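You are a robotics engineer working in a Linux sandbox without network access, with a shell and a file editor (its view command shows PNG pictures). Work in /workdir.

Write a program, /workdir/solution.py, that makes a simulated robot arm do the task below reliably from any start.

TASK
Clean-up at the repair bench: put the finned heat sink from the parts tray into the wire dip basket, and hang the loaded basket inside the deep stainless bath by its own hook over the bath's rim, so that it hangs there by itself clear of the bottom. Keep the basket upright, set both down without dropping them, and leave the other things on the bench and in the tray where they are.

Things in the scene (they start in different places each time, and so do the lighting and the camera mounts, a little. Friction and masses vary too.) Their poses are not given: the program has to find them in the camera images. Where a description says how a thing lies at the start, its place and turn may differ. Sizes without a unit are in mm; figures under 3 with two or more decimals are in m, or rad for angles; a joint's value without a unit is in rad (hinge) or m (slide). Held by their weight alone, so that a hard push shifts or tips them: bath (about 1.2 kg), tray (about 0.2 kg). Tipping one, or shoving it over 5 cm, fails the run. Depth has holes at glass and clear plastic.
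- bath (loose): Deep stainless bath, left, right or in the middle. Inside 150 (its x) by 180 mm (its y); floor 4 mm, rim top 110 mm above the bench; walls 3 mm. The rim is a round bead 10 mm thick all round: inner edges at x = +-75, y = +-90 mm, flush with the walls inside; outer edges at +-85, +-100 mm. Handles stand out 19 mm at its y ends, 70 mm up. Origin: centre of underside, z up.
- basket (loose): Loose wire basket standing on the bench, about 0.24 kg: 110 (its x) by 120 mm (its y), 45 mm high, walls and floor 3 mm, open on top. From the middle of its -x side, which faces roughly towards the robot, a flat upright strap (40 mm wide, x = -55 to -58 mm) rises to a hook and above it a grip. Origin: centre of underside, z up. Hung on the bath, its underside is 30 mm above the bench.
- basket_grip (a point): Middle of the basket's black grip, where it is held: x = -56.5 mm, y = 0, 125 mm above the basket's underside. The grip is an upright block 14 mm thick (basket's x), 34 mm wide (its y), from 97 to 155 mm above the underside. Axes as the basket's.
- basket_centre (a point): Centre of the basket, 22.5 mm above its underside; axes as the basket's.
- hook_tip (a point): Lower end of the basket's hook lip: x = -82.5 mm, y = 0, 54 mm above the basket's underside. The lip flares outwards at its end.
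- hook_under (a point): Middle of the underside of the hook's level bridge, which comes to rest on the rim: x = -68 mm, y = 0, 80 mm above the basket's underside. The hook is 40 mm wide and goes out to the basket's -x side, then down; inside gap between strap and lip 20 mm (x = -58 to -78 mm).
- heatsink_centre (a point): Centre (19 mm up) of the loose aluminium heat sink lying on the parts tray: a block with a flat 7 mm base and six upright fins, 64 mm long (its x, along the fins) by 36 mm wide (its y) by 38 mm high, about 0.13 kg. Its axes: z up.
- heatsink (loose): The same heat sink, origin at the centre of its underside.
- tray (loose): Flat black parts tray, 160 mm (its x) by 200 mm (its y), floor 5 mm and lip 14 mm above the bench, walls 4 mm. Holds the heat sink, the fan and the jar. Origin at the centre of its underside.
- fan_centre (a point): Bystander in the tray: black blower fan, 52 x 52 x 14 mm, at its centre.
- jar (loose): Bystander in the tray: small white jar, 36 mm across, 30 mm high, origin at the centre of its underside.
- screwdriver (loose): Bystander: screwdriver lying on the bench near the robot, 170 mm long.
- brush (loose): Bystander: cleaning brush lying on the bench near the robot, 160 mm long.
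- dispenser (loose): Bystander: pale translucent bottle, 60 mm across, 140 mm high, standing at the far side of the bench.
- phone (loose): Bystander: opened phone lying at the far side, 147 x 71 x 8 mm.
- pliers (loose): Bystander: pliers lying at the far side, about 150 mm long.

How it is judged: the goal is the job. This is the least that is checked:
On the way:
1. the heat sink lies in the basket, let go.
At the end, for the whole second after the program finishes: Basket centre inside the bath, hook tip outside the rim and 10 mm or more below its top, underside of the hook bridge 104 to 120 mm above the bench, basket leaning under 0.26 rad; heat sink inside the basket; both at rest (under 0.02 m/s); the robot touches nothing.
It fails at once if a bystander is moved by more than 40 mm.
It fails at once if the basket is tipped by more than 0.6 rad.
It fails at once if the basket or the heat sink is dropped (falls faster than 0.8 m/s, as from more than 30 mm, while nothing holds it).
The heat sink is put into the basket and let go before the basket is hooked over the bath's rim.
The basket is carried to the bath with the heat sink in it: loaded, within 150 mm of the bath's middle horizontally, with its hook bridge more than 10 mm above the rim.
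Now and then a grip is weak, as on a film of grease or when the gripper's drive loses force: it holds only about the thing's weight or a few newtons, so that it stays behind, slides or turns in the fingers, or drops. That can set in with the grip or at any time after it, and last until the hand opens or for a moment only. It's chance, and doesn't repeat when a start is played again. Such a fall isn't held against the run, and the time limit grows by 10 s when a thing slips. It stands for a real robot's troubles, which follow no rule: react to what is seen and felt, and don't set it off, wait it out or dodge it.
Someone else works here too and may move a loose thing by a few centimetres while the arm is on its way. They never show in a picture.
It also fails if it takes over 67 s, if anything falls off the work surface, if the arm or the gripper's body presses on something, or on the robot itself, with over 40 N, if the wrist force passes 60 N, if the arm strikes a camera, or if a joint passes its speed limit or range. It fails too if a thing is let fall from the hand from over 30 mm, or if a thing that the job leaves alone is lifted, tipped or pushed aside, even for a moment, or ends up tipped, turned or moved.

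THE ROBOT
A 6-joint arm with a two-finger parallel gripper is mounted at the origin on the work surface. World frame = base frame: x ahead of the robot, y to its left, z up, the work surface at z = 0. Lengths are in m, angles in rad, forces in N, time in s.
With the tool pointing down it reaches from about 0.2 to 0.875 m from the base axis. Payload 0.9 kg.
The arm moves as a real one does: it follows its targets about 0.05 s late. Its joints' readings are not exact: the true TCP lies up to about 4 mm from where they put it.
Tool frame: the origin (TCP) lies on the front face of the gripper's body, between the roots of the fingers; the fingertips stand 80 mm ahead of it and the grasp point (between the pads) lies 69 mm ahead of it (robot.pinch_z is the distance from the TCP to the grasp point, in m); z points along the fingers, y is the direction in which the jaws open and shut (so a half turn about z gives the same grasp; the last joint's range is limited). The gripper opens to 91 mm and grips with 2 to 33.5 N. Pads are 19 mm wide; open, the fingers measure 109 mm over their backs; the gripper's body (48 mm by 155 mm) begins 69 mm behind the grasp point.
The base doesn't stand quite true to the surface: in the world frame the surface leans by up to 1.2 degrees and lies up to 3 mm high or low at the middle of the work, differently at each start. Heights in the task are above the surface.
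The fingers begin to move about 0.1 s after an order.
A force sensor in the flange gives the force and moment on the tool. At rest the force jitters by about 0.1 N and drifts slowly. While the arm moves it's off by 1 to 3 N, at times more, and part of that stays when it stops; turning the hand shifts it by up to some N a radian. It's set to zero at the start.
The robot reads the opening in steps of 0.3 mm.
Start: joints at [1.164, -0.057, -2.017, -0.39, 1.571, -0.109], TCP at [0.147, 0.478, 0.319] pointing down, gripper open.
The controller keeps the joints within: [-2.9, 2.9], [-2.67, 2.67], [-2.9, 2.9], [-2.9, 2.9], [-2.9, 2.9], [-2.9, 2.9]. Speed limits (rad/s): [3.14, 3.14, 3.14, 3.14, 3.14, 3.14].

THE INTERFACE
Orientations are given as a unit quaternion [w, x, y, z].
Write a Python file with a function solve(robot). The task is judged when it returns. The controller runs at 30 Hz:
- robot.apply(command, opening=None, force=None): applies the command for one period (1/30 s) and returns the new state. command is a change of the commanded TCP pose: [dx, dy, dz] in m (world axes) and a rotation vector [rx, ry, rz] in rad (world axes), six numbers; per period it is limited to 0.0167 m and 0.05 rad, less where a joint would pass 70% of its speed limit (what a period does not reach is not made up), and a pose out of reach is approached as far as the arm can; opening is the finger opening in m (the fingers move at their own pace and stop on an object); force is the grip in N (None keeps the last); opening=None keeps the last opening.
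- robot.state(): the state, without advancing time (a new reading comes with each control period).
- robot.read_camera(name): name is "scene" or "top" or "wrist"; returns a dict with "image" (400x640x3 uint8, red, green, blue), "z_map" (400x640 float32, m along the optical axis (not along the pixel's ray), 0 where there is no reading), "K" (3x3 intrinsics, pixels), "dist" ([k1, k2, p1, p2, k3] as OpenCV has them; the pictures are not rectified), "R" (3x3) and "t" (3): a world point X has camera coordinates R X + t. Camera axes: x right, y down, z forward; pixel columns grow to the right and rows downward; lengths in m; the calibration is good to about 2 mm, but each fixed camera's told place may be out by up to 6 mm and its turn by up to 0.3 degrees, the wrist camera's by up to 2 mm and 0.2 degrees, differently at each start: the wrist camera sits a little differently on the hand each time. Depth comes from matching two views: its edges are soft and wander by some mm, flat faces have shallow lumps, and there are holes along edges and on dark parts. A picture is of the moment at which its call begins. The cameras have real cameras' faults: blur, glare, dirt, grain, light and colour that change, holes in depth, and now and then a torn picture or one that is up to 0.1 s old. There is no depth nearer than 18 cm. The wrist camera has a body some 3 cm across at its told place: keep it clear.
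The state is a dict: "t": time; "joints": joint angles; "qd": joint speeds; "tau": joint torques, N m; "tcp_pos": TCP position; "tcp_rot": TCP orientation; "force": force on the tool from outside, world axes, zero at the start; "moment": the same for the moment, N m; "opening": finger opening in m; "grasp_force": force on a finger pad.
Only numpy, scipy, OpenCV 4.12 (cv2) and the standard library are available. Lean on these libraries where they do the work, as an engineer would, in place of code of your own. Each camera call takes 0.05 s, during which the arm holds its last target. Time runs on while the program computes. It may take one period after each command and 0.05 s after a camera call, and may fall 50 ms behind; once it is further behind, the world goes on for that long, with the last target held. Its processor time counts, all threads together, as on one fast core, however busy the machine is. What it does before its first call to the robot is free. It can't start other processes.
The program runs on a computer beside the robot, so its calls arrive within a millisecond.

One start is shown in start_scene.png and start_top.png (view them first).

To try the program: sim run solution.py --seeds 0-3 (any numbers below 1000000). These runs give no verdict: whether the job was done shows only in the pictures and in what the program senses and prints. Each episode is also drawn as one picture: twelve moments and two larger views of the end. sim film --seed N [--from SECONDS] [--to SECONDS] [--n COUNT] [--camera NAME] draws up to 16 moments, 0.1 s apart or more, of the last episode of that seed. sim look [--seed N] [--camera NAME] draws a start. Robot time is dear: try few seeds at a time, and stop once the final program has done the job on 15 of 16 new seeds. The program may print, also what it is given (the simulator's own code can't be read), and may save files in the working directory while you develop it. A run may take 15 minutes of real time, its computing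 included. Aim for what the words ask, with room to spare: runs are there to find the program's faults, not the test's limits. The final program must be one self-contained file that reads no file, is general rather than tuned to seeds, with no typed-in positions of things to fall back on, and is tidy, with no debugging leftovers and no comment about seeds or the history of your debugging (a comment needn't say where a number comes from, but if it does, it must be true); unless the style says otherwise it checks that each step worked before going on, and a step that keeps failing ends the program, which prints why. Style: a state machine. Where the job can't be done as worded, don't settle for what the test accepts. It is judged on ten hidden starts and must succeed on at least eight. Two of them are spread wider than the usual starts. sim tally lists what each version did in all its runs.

View /workdir/start_scene.png

View /workdir/start_top.png

```bash
cd /workdir; ls -la; sim --help; nproc; python3 -c "import scipy,numpy;print(scipy.__version__,numpy.__version__)"; python3 -c "import matplotlib"
```

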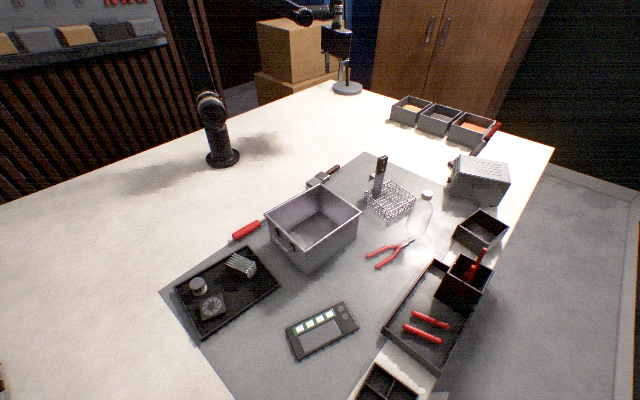

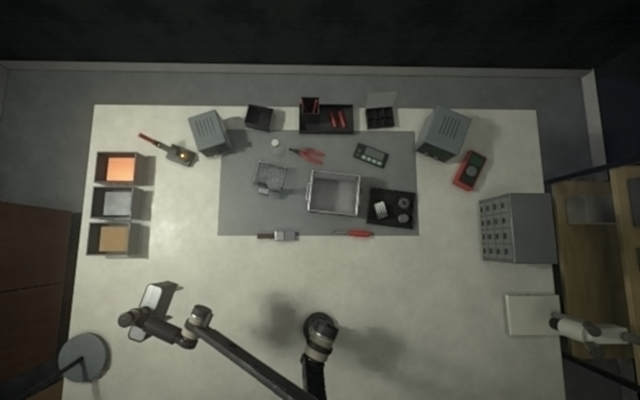

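```text
total 748
drwxr-xr-x  3 agent agent   4096 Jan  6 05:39 .
drwxr-xr-x 23 root  root    4096 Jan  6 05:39 ..
drwxr-xr-x  2 agent agent   4096 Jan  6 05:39 pics
-rw-r--r--  1 agent agent 500965 Jan  1  1970 start_scene.png
-rw-r--r--  1 agent agent 247216 Jan  1  1970 start_top.png
usage: sim [-h] {run,look,film,tally} ...

positional arguments:
  {run,look,film,tally}

options:
  -h, --help            show this help message and exit
4
1.16.1 2.3.5
Traceback (most recent call last):
  File "<string>", line 1, in <module>
    import matplotlib
ModuleNotFoundError: No module named 'matplotlib'
```

```bash
cd /workdir; for c in run look film tally; do sim $c --help; done; ls pics
cat > probe.py <<'E'
import numpy as np, pickle
def solve(robot):
    print(robot.state(), robot.pinch_z, [a for a in dir(robot) if a[0]!='_'])
    d={n:robot.read_camera(n) for n in ("scene","top","wrist")}
    for n in d: print(n,d[n]['K'],d[n]['dist'],d[n]['R'],d[n]['t'],-d[n]['R'].T@d[n]['t'])
    d['s']=robot.state()
    pickle.dump(d,open('probe.pkl','wb'))
E
sim run probe.py --seeds 0
```

```text
usage: sim run [-h] [--seeds SEEDS] [--film] program

positional arguments:
  program

options:
  -h, --help     show this help message and exit
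  --seeds SEEDS
  --film
usage: sim look [-h] [--seed SEED] [--camera CAMERA]

options:
  -h, --help       show this help message and exit
  --seed SEED
  --camera CAMERA
usage: sim film [-h] [--seed SEED] [--from START] [--to STOP] [--n N]
                [--camera CAMERA]

options:
  -h, --help       show this help message and exit
  --seed SEED
  --from START
  --to STOP
  --n N
  --camera CAMERA
usage: sim tally [-h] [program]

positional arguments:
  program

options:
  -h, --help  show this help message and exit
seed 0: ran (1.45 s)
  peaks (forces smoothed over 0.04 s; joint_speed as a share of its limit): {'wrist_N': 0.01, 'joint_speed': 0.0}
  printed:
    {'t': 0.0, 'joints': array([ 1.16511225, -0.05709791, -2.02000405, -0.38686656,  1.57365834,
           -0.10922001]), 'qd': array([ 1.96729656e-03, -1.13866555e-03, -3.64884913e-03, -1.55480691e-03,
           -3.21700263e-03, -8.07998875e-05]), 'tau': array([-1.93447619e-02, -1.02973545e+01,  9.33728954e+00, -1.96056539e+00,
           -7.57554135e-03,  2.62030085e-03]), 'tcp_pos': array([0.14526779, 0.47732062, 0.31693436]), 'tcp_rot': array([ 8.45077270e-05,  8.03783557e-01,  5.94914341e-01, -2.98554853e-03]), 'force': array([0., 0., 0.]), 'moment': array([-2.98966499e-05, -4.20655416e-04,  2.54458836e-04]), 'grasp_force': 0.0, 'opening': 0.091133} 0.0687 ['IKError', 'apply', 'pinch_z', 'read_camera', 'state']
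    scene [[274.59259259   0.         319.5       ]
     [  0.         274.59259259 199.5       ]
     [  0.           0.           1.        ]] [-0.0091  0.0116  0.      0.      0.    ] [[ 0.75211339  0.65898059  0.00836816]
     [ 0.46173878 -0.51785064 -0.72015833]
     [-0.4702369   0.54550463 -0.69375929]] [-0.3942168  -0.15986887  1.08949425] [ 0.88263379 -0.41733114  0.64401473]
    top [[291.41111111   0.         320.62222222]
     [  0.         291.23333333 203.58888889]
     [  0.           0.           1.        ]] [0. 0. 0. 0. 0.] [[-0.00730736 -0.99993004 -0.00930155]
     [-0.98540913  0.00878239 -0.16997561]
     [ 0.17004541  0.00792376 -0.98540437]] [0.00556007 0.53180834 1.15224182] [ 0.328156   -0.00824096  1.22587029]
    wrist [[351.77777778   0.         317.05555556]
     [  0.         351.77777778 199.61111111]
     [  0.           0.           1.        ]] [0.043 0.    0.    0.    0.   ] [[ 0.95670837 -0.29102978 -0.00327979]
     [-0.28021242 -0.92407749  0.25992652]
     [-0.07867714 -0.24775483 -0.96562283]] [-0.01851659  0.44792425  0.52064659] [0.1841919  0.53752055 0.38626011]
1 run
```

```bash
cd /workdir; cat > viz.py <<'E'
import numpy as np, cv2, pickle
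def cloud(c):
    v,u=np.mgrid[:400,:640]
    n=cv2.undistortPoints(np.stack([u,v],-1).reshape(-1,1,2).astype(np.float32),c['K'],np.array(c['dist'])).reshape(400,640,2)
    z=c['z_map']; P=np.dstack([n*z[...,None],z])
    return (P-c['t'])@c['R'], z>0
def pair(c,lo=-.01,hi=.17,s=1):
    P,ok=cloud(c)
    h=cv2.applyColorMap((np.clip((P[...,2]-lo)/(hi-lo),0,1)*255).astype(np.uint8),cv2.COLORMAP_TURBO); h[~ok]=0
    o=np.hstack([c['image'][...,::-1],h])
    return cv2.resize(o,None,fx=s,fy=s,interpolation=cv2.INTER_CUBIC)
E
python3 -c "
from viz import *
d=pickle.load(open('probe.pkl','rb'))
cv2.imwrite('a.png',np.vstack([pair(d[n]) for n in ('scene','top','wrist')]))
"; for s in 1 2 3 4 5 6; do sim look --seed $s --camera top; done; ls pics
```

View /workdir/a.png

```text
picture: /workdir/pics/look_1.png
picture: /workdir/pics/look_2.png
picture: /workdir/pics/look_3.png
picture: /workdir/pics/look_4.png
picture: /workdir/pics/look_5.png
picture: /workdir/pics/look_6.png
look_1.png
look_2.png
look_3.png
look_4.png
look_5.png
look_6.png
```

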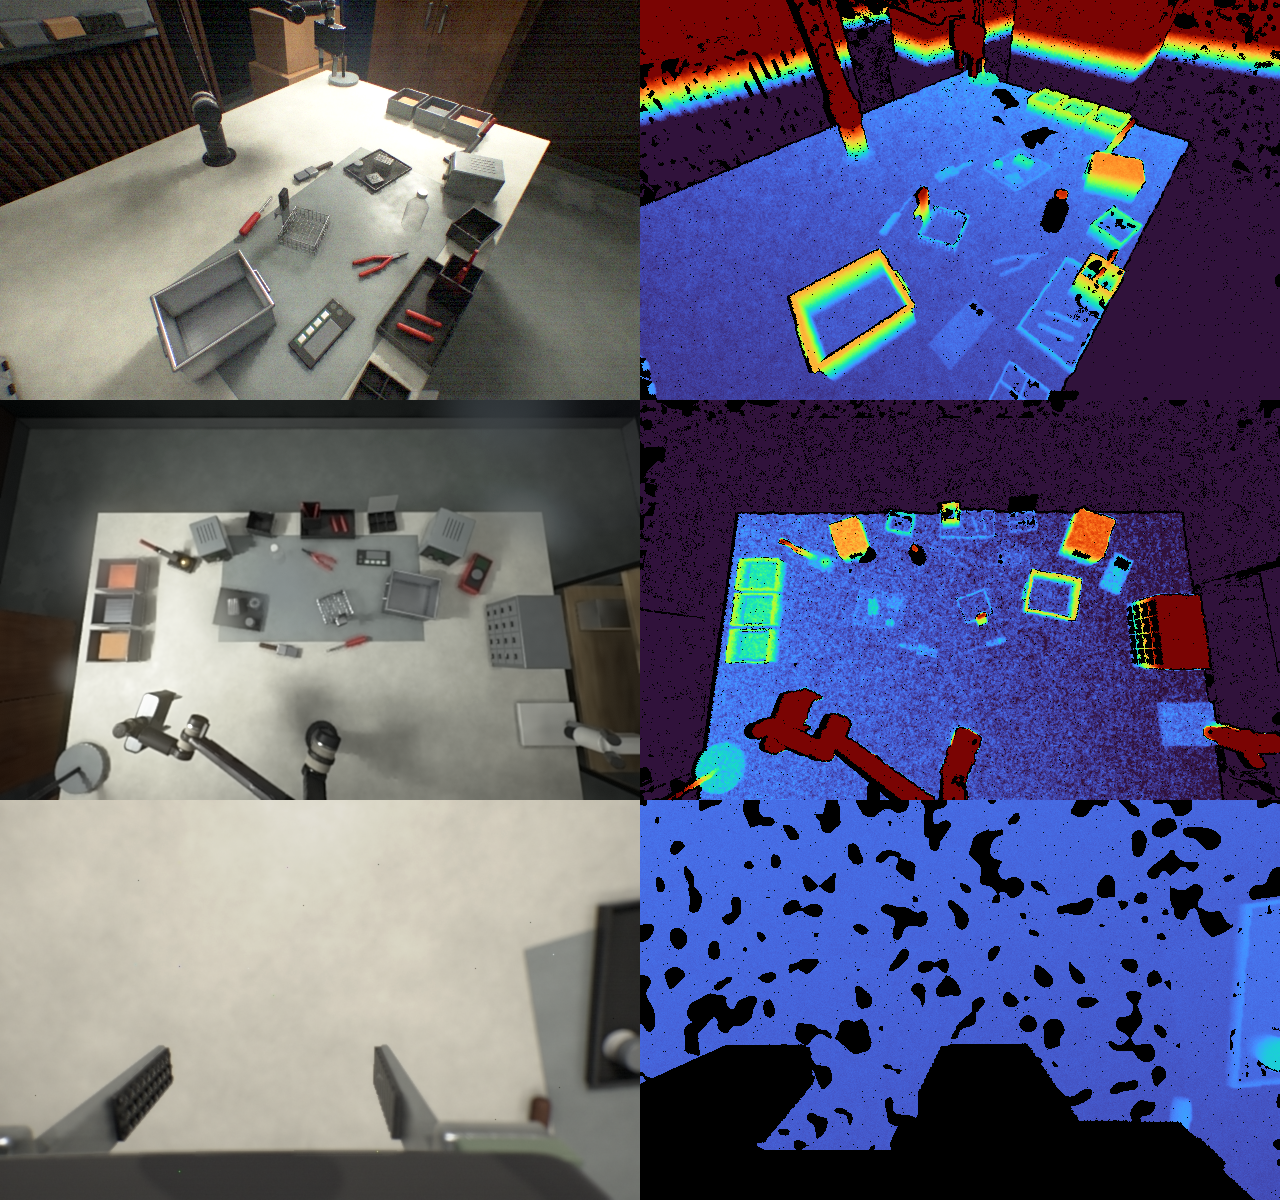

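```bash
cd /workdir; for s in 7 8 9 10 11 12; do sim look --seed $s --camera top; done >/dev/null; python3 -c "
import cv2,numpy as np
I=[cv2.imread(f'pics/look_{s}.png') for s in range(1,13)]
print(I[0].shape)
I=[cv2.resize(i[90:270,170:470],None,fx=1.8,fy=1.8,interpolation=cv2.INTER_CUBIC) for i in I]
cv2.imwrite('a.png',np.vstack([np.hstack(I[k:k+3]) for k in range(0,12,3)]))
"
```

View /workdir/a.png

```text
(400, 640, 3)
```

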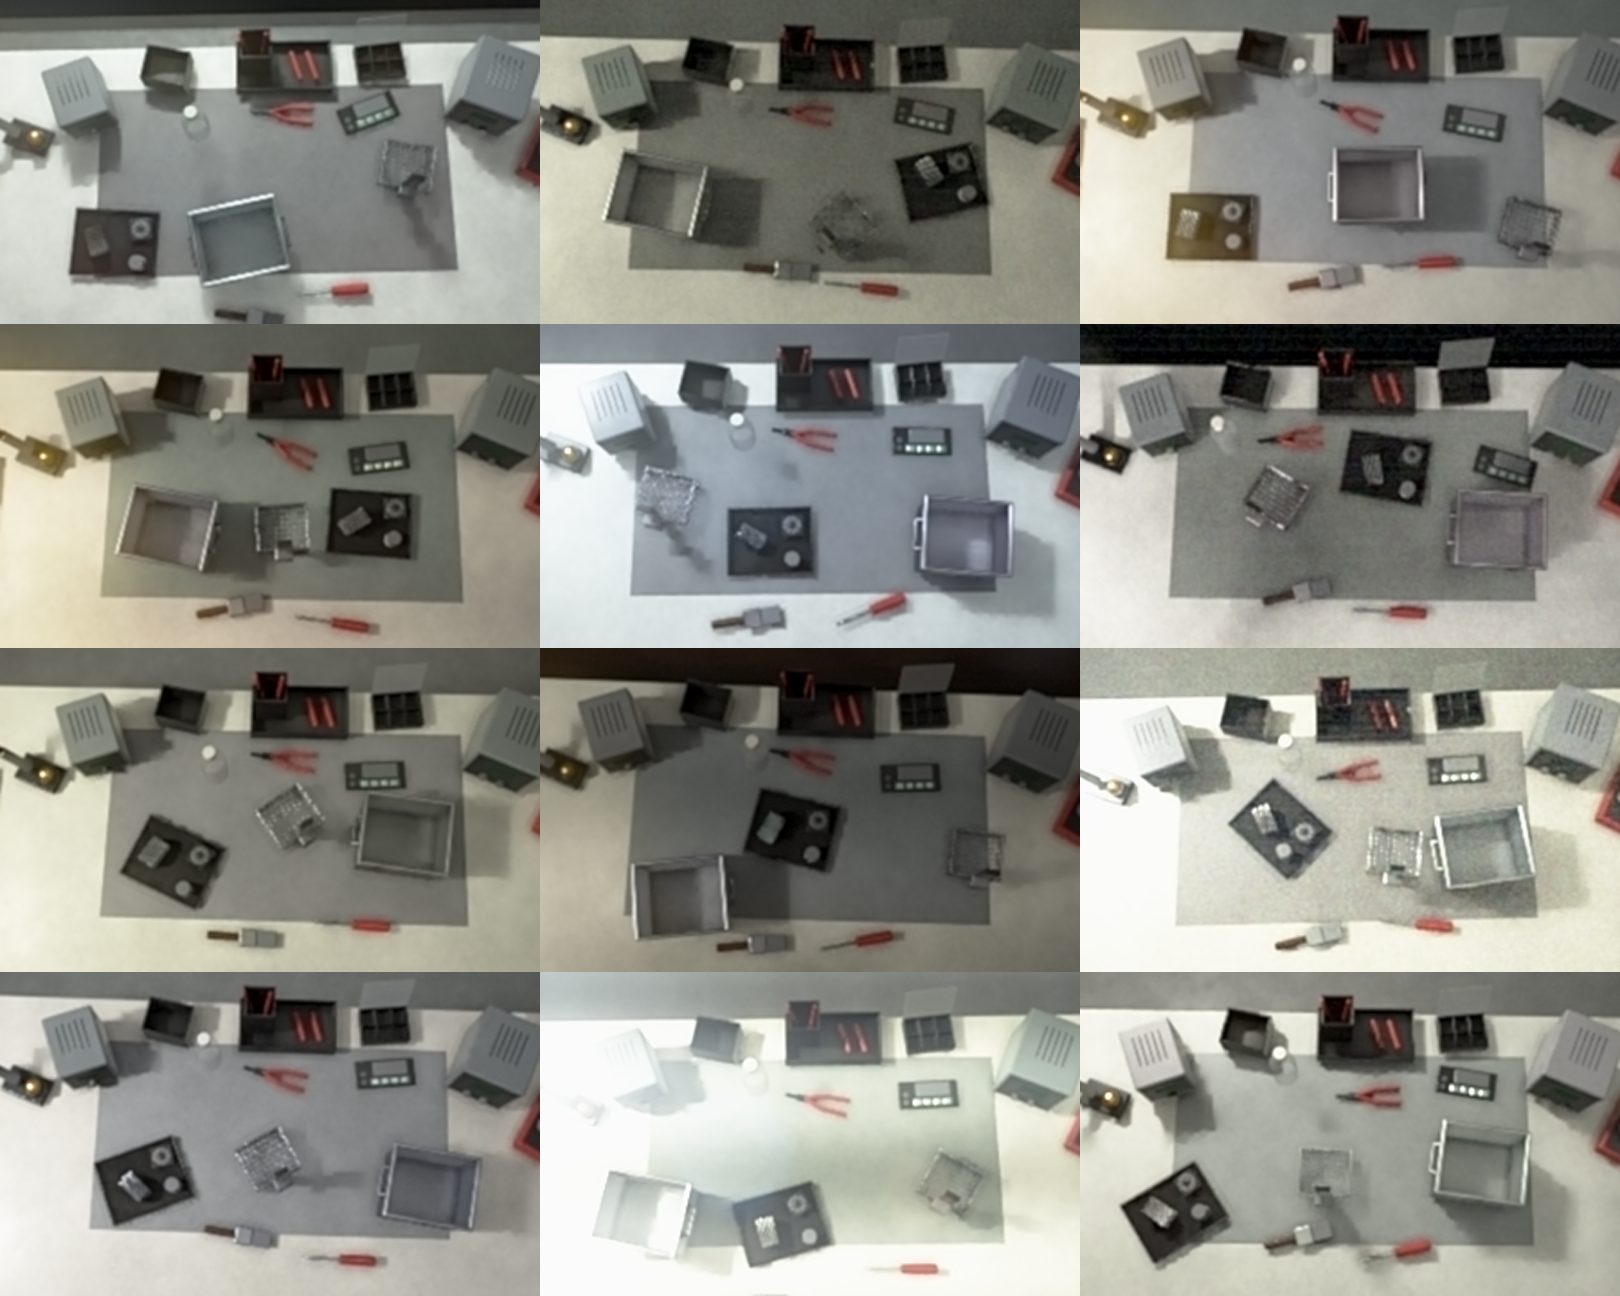

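```bash
cd /workdir; mkdir -p data; cat > probe.py <<'E'
import numpy as np, pickle, glob
def solve(robot):
    d={n:[robot.read_camera(n) for k in range(2)] for n in ("top","scene")}
    key=int(abs(d['top'][0]['t'][0])*1e6)
    print(key)
    pickle.dump(d,open(f'data/fix_{key}.pkl','wb'))
E
sim run probe.py --seeds 1-12 | grep -v -e peaks -e printed | paste - - ; ls data
```

```text
seed 1: ran (1.5 s)	    27520
seed 2: ran (1.5 s)	    6128
seed 3: ran (1.5 s)	    16773
seed 4: ran (1.5 s)	    16162
seed 5: ran (1.5 s)	    12377
seed 6: ran (1.5 s)	    6813
seed 7: ran (1.5 s)	    11780
seed 8: ran (1.5 s)	    19289
seed 9: ran (1.5 s)	    23520
seed 10: ran (1.5 s)	    14442
seed 11: ran (1.5 s)	    28100
seed 12: ran (1.5 s)	    2370
12 run	
fix_11780.pkl
fix_12377.pkl
fix_14442.pkl
fix_16162.pkl
fix_16773.pkl
fix_19289.pkl
fix_23520.pkl
fix_2370.pkl
fix_27520.pkl
fix_28100.pkl
fix_6128.pkl
fix_6813.pkl
```

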